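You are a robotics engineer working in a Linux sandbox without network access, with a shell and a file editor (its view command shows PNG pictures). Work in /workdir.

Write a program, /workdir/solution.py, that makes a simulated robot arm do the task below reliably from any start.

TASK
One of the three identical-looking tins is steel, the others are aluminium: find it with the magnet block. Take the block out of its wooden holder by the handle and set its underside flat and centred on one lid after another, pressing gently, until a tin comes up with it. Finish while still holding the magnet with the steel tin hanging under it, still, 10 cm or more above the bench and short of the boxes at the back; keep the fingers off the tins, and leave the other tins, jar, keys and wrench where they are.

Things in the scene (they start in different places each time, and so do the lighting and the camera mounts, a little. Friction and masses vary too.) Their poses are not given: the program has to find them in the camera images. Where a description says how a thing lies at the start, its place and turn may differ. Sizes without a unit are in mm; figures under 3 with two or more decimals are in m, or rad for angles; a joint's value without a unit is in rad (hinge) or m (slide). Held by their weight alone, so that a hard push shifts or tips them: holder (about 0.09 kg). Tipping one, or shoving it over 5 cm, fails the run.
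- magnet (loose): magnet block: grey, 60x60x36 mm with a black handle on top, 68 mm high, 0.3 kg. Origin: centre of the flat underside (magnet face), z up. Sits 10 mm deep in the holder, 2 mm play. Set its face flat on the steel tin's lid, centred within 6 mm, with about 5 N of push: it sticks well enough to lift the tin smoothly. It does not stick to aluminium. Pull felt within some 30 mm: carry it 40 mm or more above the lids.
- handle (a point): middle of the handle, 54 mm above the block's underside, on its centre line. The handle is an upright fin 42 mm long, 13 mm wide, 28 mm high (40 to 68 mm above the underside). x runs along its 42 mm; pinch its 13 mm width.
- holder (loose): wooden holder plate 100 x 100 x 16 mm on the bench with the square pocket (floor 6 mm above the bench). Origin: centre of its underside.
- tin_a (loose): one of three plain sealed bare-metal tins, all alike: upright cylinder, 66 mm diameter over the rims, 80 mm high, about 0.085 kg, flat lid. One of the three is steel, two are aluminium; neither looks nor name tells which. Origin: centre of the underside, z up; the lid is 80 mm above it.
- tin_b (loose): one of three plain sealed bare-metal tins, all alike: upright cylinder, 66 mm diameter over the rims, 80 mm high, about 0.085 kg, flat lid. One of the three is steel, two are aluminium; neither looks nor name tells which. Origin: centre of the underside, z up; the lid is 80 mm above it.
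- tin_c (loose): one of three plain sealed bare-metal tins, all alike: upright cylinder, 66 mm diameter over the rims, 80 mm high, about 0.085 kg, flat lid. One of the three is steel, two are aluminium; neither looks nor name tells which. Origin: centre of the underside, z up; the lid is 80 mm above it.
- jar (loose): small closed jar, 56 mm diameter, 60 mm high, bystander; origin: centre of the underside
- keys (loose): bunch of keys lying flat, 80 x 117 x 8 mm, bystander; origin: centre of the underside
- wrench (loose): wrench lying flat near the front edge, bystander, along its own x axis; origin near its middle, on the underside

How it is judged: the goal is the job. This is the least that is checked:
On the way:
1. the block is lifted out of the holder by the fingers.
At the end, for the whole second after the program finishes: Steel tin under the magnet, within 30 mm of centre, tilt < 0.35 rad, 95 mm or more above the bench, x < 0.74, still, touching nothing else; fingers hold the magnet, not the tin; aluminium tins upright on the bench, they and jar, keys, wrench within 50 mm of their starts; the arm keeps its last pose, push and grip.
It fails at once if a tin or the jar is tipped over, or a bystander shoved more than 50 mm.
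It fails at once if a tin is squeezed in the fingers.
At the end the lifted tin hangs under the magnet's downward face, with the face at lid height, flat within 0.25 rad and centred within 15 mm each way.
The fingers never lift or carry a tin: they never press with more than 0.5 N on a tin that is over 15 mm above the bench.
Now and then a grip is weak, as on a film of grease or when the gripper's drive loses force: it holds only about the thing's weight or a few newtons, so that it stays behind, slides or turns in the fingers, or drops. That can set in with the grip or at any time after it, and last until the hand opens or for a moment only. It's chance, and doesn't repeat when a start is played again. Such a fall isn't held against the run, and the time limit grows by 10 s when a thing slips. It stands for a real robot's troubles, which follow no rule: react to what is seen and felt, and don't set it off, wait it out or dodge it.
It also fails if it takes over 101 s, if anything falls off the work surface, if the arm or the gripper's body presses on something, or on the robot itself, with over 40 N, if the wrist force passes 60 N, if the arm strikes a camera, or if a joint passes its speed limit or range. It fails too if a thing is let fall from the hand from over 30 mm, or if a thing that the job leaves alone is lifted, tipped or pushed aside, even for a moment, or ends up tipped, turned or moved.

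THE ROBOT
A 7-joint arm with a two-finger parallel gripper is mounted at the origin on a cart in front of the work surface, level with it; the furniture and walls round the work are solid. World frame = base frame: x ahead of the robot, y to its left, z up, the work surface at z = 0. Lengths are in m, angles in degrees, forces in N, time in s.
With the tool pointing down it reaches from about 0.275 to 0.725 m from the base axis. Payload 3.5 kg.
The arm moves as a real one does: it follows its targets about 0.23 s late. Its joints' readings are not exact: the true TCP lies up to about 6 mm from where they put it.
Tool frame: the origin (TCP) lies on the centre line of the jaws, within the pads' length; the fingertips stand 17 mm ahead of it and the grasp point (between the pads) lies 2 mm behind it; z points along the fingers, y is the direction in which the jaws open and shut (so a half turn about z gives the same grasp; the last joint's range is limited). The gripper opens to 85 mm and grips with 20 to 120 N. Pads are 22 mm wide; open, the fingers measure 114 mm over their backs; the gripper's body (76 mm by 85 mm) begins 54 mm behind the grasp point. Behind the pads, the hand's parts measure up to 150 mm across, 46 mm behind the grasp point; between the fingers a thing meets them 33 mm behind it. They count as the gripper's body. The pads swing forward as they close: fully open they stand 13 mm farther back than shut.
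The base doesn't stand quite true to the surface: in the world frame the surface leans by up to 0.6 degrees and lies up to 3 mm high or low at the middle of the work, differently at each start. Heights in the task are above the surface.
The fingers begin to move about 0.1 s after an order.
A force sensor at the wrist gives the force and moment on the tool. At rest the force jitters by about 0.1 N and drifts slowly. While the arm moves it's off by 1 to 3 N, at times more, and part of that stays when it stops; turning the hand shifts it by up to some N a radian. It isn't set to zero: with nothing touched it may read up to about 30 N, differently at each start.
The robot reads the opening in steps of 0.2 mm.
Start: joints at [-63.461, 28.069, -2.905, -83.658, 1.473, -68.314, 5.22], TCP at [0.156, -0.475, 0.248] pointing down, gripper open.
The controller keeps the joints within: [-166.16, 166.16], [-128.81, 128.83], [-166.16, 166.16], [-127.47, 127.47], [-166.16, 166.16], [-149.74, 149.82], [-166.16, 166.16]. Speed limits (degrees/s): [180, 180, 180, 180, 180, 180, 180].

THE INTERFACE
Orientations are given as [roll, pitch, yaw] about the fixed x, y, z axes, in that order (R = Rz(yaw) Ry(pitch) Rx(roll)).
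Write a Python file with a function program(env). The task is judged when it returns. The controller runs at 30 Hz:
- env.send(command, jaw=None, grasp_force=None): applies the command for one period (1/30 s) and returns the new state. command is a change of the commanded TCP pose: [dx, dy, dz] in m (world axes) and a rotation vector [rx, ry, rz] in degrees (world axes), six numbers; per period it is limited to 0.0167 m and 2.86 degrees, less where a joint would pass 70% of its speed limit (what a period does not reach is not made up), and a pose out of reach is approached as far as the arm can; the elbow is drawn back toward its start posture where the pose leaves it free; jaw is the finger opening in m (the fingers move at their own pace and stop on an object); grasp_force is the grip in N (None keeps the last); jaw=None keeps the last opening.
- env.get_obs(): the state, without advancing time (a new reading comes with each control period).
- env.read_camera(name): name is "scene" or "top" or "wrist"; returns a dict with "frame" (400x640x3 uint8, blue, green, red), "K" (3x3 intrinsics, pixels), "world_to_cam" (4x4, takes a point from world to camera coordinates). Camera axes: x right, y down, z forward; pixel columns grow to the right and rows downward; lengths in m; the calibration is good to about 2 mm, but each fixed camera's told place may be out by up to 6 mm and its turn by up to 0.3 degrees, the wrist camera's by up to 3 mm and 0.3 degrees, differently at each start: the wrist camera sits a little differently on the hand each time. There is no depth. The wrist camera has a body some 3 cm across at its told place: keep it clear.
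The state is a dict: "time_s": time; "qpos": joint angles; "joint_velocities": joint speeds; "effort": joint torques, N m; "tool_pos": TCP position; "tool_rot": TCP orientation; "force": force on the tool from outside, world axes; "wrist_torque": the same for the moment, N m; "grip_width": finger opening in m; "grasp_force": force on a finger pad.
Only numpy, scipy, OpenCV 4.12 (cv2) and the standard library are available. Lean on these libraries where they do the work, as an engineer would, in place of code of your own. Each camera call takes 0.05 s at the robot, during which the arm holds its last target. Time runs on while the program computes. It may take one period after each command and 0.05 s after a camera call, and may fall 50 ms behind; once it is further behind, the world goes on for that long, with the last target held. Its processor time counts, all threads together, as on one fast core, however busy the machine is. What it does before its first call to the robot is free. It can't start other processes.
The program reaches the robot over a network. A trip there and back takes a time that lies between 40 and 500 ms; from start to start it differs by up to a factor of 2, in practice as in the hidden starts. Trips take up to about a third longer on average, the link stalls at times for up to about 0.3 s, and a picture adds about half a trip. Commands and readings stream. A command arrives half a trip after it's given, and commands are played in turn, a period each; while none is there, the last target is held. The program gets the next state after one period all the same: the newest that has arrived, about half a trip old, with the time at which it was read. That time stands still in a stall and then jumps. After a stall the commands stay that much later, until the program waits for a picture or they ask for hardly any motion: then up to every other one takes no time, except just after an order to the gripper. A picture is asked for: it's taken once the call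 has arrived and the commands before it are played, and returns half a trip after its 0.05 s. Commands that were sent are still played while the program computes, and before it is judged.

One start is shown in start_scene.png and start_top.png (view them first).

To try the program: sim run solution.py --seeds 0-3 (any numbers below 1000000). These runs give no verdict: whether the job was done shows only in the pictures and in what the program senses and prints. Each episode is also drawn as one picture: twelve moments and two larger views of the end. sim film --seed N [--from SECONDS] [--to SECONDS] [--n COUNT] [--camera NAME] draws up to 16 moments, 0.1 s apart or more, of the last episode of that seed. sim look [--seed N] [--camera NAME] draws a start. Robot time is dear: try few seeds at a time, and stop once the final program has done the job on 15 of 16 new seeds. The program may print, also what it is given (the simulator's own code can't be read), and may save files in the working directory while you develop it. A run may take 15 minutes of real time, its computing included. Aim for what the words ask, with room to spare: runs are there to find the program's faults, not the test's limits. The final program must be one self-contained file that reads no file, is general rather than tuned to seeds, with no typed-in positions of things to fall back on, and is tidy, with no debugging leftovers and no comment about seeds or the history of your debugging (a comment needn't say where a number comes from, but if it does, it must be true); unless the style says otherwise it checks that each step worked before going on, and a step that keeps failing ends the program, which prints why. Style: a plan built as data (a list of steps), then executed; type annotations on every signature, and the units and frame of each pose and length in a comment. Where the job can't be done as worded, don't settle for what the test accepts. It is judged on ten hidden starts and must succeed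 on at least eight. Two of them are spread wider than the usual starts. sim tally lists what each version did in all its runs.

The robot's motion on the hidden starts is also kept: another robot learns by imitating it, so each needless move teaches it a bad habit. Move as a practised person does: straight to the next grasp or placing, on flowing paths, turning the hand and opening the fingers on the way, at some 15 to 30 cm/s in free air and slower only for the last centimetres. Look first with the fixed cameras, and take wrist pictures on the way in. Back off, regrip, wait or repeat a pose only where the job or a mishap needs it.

View /workdir/start_scene.png

View /workdir/start_top.png

```bash
cd /workdir; ls -la; sim --help; sim run --help; sim look --help; sim film --help; nproc; python3 -V
```

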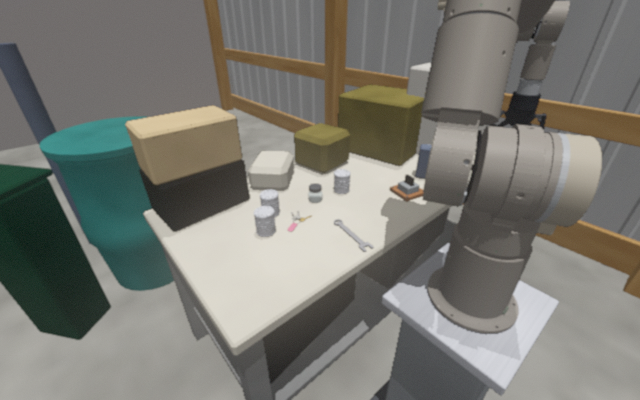

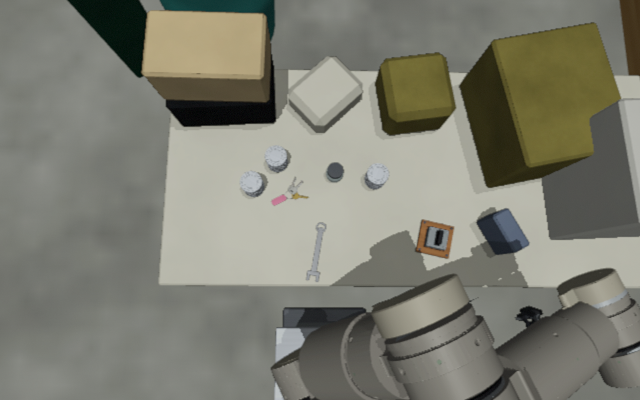

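```text
total 612
drwxr-xr-x  3 agent agent   4096 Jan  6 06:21 .
drwxr-xr-x 23 root  root    4096 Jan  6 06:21 ..
drwxr-xr-x  2 agent agent   4096 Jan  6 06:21 pics
-rw-r--r--  1 agent agent 349105 Jan  1  1970 start_scene.png
-rw-r--r--  1 agent agent 258980 Jan  1  1970 start_top.png
usage: sim [-h] {run,look,film,tally} ...

positional arguments:
  {run,look,film,tally}

options:
  -h, --help            show this help message and exit
usage: sim run [-h] [--seeds SEEDS] [--film] program

positional arguments:
  program

options:
  -h, --help     show this help message and exit
  --seeds SEEDS
  --film
usage: sim look [-h] [--seed SEED] [--camera CAMERA]

options:
  -h, --help       show this help message and exit
  --seed SEED
  --camera CAMERA
usage: sim film [-h] [--seed SEED] [--from START] [--to STOP] [--n N]
                [--camera CAMERA]

options:
  -h, --help       show this help message and exit
  --seed SEED
  --from START
  --to STOP
  --n N
  --camera CAMERA
4
Python 3.13.15
```

```bash
cd /workdir; for s in 0 1 2 3 4 5 6 7; do sim look --seed $s --camera top; done; sim look --seed 0 --camera wrist; sim look --seed 1; ls pics; python3 -c "import cv2,scipy,numpy;print(cv2.__version__,scipy.__version__,numpy.__version__)"; python3 -c "import matplotlib"
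```

```text
picture: /workdir/pics/look_1.png
picture: /workdir/pics/look_2.png
picture: /workdir/pics/look_3.png
picture: /workdir/pics/look_4.png
picture: /workdir/pics/look_5.png
picture: /workdir/pics/look_6.png
picture: /workdir/pics/look_7.png
picture: /workdir/pics/look_8.png
picture: /workdir/pics/look_9.png
picture: /workdir/pics/look_10.png
look_1.png
look_10.png
look_2.png
look_3.png
look_4.png
look_5.png
look_6.png
look_7.png
look_8.png
look_9.png
4.12.0 1.16.1 2.3.5
Traceback (most recent call last):
  File "<string>", line 1, in <module>
    import matplotlib
ModuleNotFoundError: No module named 'matplotlib'
```

```bash
cd /workdir; python3 -c "
import cv2,numpy as np
I=[cv2.imread(f'pics/look_{i}.png') for i in range(1,11)]
print([i.shape for i in I])
cv2.imwrite('m.png',np.vstack([np.hstack(I[i:i+2]) for i in range(0,10,2)]))"
```

View /workdir/m.png

```text
[(400, 640, 3), (400, 640, 3), (400, 640, 3), (400, 640, 3), (400, 640, 3), (400, 640, 3), (400, 640, 3), (400, 640, 3), (400, 640, 3), (400, 640, 3)]
```

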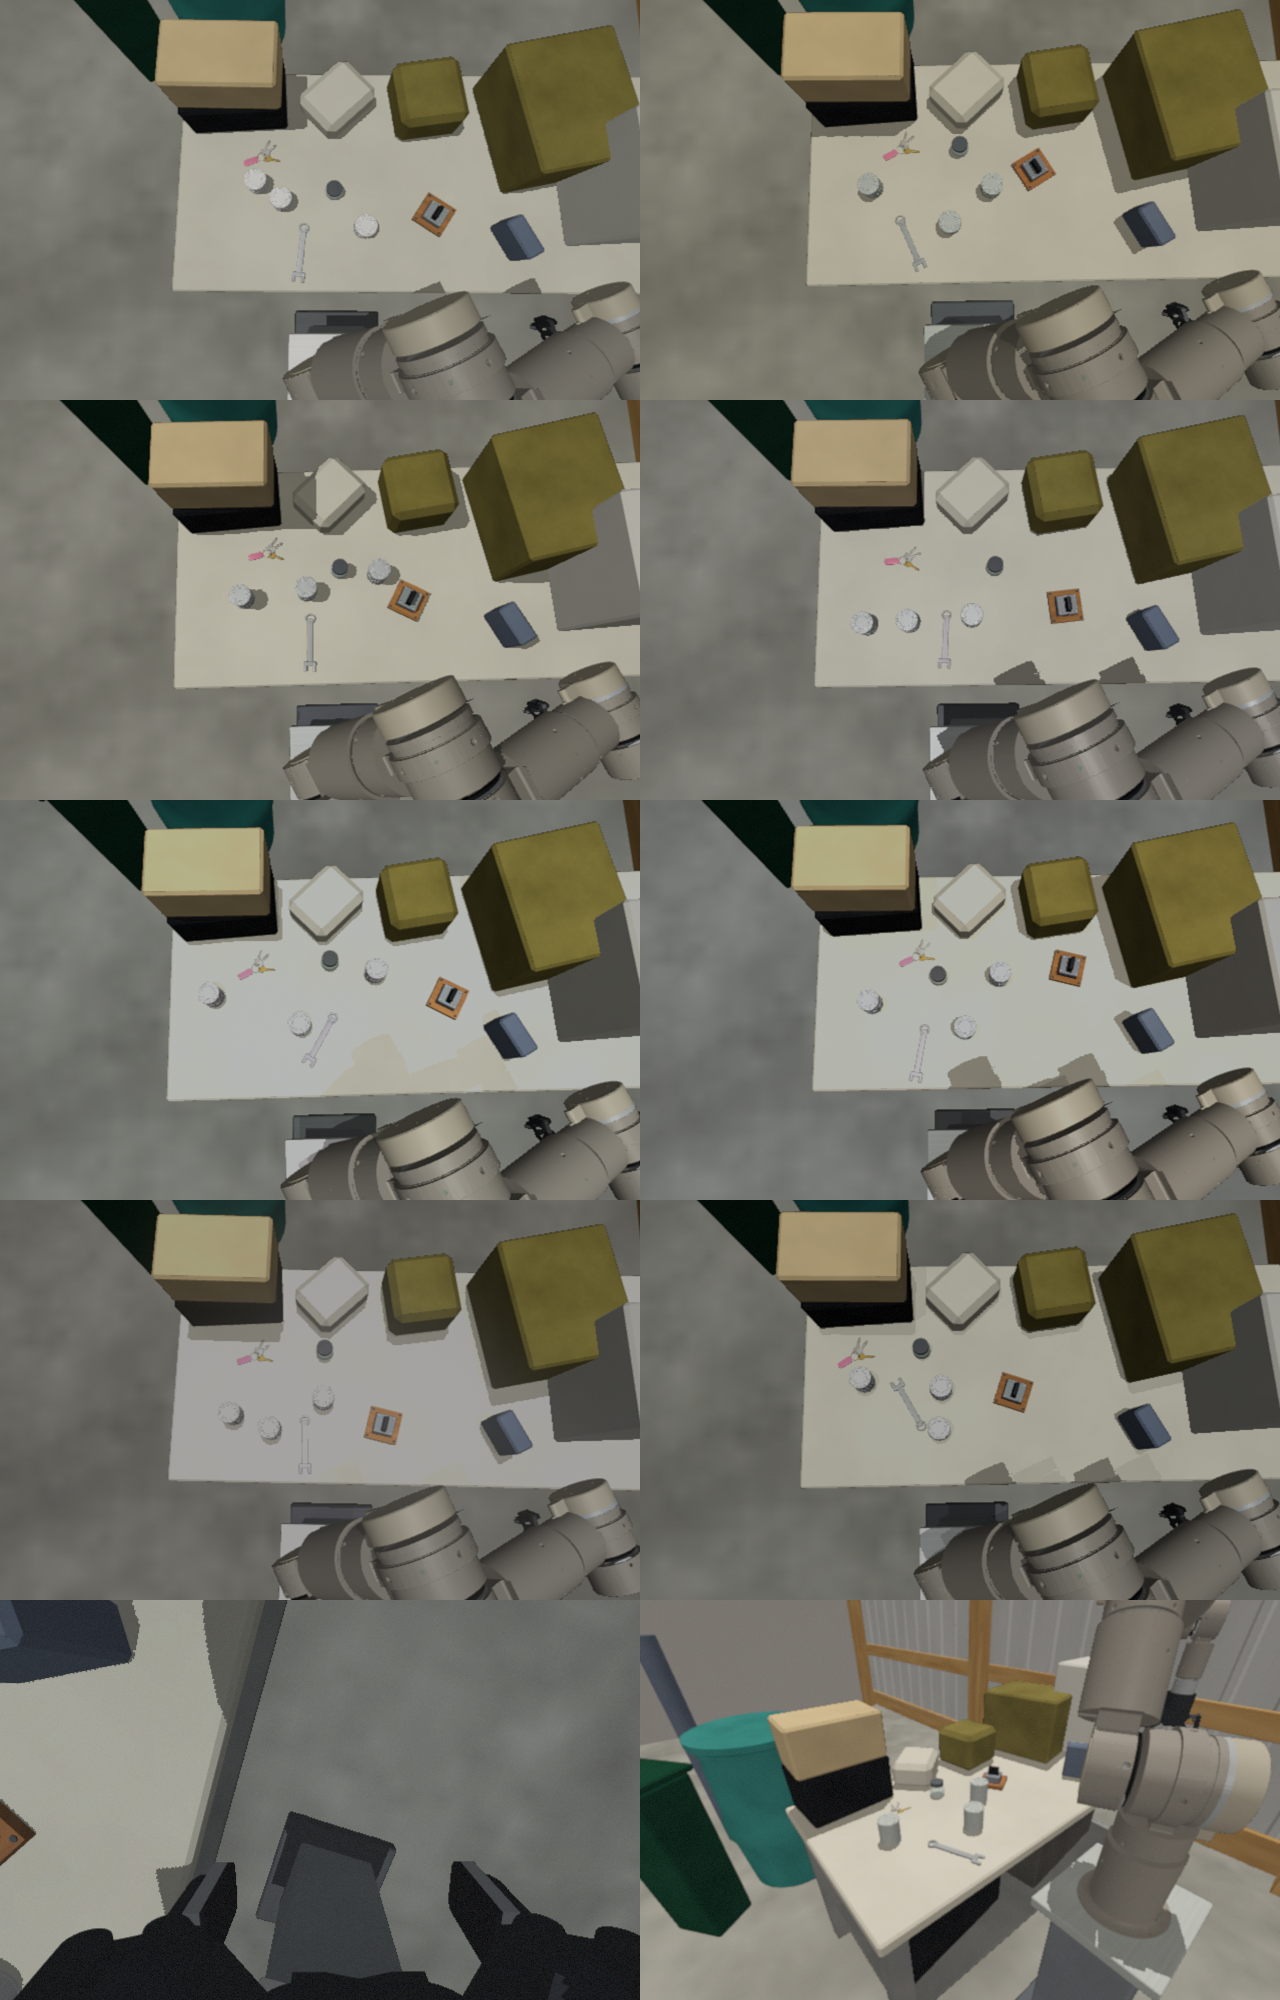

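```bash
cd /workdir; mkdir -p data; cat > probe.py <<'E'
import numpy as np, pickle, os, time
def program(env):
    o=env.get_obs()
    d={'obs':o}
    for n in ('top','scene','wrist'):
        d[n]=env.read_camera(n); print(n, env.get_obs()['time_s'])
    np.set_printoptions(precision=4,suppress=True)
    k=len(os.listdir('data'))
    if k==0:
        print(o)
        for n in ('top','scene','wrist'): print(n,d[n]['K'],np.linalg.inv(d[n]['world_to_cam']),d[n].keys())
    pickle.dump(d,open(f'data/p{k}.pkl','wb'))
E
sim run probe.py --seeds 0; sim run probe.py --seeds 4; ls data
```

```text
seed 0: ran (2.51 s)
  peaks (forces smoothed over 0.04 s; joint_speed as a share of its limit): {'wrist_N': 0.17, 'joint_speed': 0.0}
  printed:
    top 0.2667
    scene 0.6667
    wrist 1.1
    {'time_s': 0.0, 'qpos': array([-63.457 ,  28.5157,  -2.8033, -83.6681,   1.5312, -68.3128,
             5.2198]), 'joint_velocities': array([-0.078 ,  0.0185, -0.0451, -0.039 ,  0.1055,  0.2481,  0.0193]), 'effort': array([ -0.2545, -64.1013,  -7.4236,  27.3254,  -1.9856,  -0.0366,
             0.0062]), 'tool_pos': array([ 0.1571, -0.4739,  0.2441]), 'tool_rot': array([-179.962 ,    0.4668,  -71.717 ]), 'force': array([  9.2684,  18.1111, -30.3551]), 'wrist_torque': array([ 0.5865, -0.0325,  0.1571]), 'grasp_force': 0.0, 'grip_width': 0.085324}
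    top [[444.1134   0.     324.0058]
     [  0.     444.1134 198.7088]
     [  0.       0.       1.    ]] [[ 0.0026 -0.9854  0.1701  0.3229]
     [-1.     -0.002   0.0037  0.0518]
     [-0.0033 -0.1701 -0.9854  1.3647]
     [ 0.      0.      0.      1.    ]] dict_keys(['frame', 'K', 'world_to_cam'])
    scene [[307.691    0.     317.0939]
     [  0.     307.691  195.7525]
     [  0.       0.       1.    ]] [[-0.6775 -0.3728  0.634  -0.1423]
     [-0.735   0.3754 -0.5646  0.6088]
     [-0.0275 -0.8486 -0.5284  0.6114]
     [ 0.      0.      0.      1.    ]] dict_keys(['frame', 'K', 'world_to_cam'])
    wrist [[358.4844   0.     322.7117]
     [  0.     358.4844 197.7119]
     [  0.       0.       1.    ]] [[-0.9496 -0.3007 -0.0891  0.1858]
     [-0.3136  0.91    0.2711 -0.5395]
     [-0.0004  0.2854 -0.9584  0.3711]
     [ 0.      0.      0.      1.    ]] dict_keys(['frame', 'K', 'world_to_cam'])
1 run
seed 4: ran (2.76 s)
  peaks (forces smoothed over 0.04 s; joint_speed as a share of its limit): {'wrist_N': 0.07, 'joint_speed': 0.0}
  printed:
    top 0.3583
    scene 0.8833
    wrist 1.275
1 run
p0.pkl
p1.pkl
```

```bash
cd /workdir; cat > v.py <<'E'
import pickle,cv2,numpy as np
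from scipy.spatial.transform import Rotation as R
np.set_printoptions(precision=4,suppress=True)
out=[]
for k in (0,1):
    d=pickle.load(open(f'data/p{k}.pkl','rb'))
    o=d['obs'];T=np.eye(4);T[:3,:3]=R.from_euler('xyz',o['tool_rot'],degrees=True).as_matrix();T[:3,3]=o['tool_pos']
    print(o['tool_pos'],o['tool_rot'],o['qpos']);print(np.linalg.inv(T)@np.linalg.inv(d['wrist']['world_to_cam']))
    for n in ('top','scene','wrist'): print(d[n]['K'].ravel(),np.linalg.inv(d[n]['world_to_cam'])[:3,3])
    c=d['top']
    for p in [(180,130),(175,288),(520,235),(300,135),(430,140),(500,192),(490,230)]:
        C=np.linalg.inv(c['world_to_cam']);r=C[:3,:3]@np.linalg.inv(c['K'])@[*p,1];print(p,C[:3,3]-r*C[2,3]/r[2])
    out.append(np.hstack([cv2.resize(d['top']['frame'][130:290,190:490],None,fx=3.2,fy=3.2,interpolation=cv2.INTER_CUBIC),cv2.resize(d['scene']['frame'][130:290,190:490],None,fx=3.2,fy=3.2,interpolation=cv2.INTER_CUBIC)]))
cv2.imwrite('m.png',np.vstack(out))
E
python3 v.py
```

View /workdir/m.png

```text
[ 0.1571 -0.4739  0.2441] [-179.962     0.4668  -71.717 ] [-63.457   28.5157  -2.8033 -83.6681   1.5312 -68.3128   5.2198]
[[-0.0001 -0.9607 -0.2776  0.0703]
 [ 1.     -0.0002  0.0002 -0.0068]
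 [-0.0002 -0.2776  0.9607 -0.1275]
 [ 0.      0.      0.      1.    ]]
[444.1134   0.     324.0058   0.     444.1134 198.7088   0.       0.
   1.    ] [0.3229 0.0518 1.3647]
[307.691    0.     317.0939   0.     307.691  195.7525   0.       0.
   1.    ] [-0.1423  0.6088  0.6114]
[358.4844   0.     322.7117   0.     358.4844 197.7119   0.       0.
   1.    ] [ 0.1858 -0.5395  0.3711]
(180, 130) [0.7813 0.5194 0.    ]
(175, 288) [0.2842 0.5058 0.    ]
(520, 235) [ 0.4467 -0.5452  0.    ]
(300, 135) [0.7652 0.1342 0.    ]
(430, 140) [ 0.7492 -0.2806  0.    ]
(500, 192) [ 0.5809 -0.4926  0.    ]
(490, 230) [ 0.4619 -0.4541  0.    ]
[ 0.1561 -0.4719  0.2461] [-179.938     0.3862  -71.7347] [-63.4636  28.0719  -2.8077 -84.0298   1.5298 -68.312    5.2195]
[[-0.0001 -0.9607 -0.2776  0.0703]
 [ 1.     -0.0002  0.0002 -0.0068]
 [-0.0002 -0.2776  0.9607 -0.1275]
 [ 0.      0.      0.      1.    ]]
[444.1134   0.     324.0058   0.     444.1134 198.7088   0.       0.
   1.    ] [0.3326 0.0493 1.3583]
[307.691    0.     317.0939   0.     307.691  195.7525   0.       0.
   1.    ] [-0.1273  0.6355  0.6356]
[358.4844   0.     322.7117   0.     358.4844 197.7119   0.       0.
   1.    ] [ 0.1847 -0.5374  0.3731]
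(180, 130) [0.7975 0.4847 0.    ]
(175, 288) [0.3047 0.4892 0.    ]
(520, 235) [ 0.4298 -0.5628  0.    ]
(300, 135) [0.7693 0.1039 0.    ]
(430, 140) [ 0.7401 -0.3083  0.    ]
(500, 192) [ 0.5655 -0.5145  0.    ]
(490, 230) [ 0.4481 -0.4721  0.    ]
```

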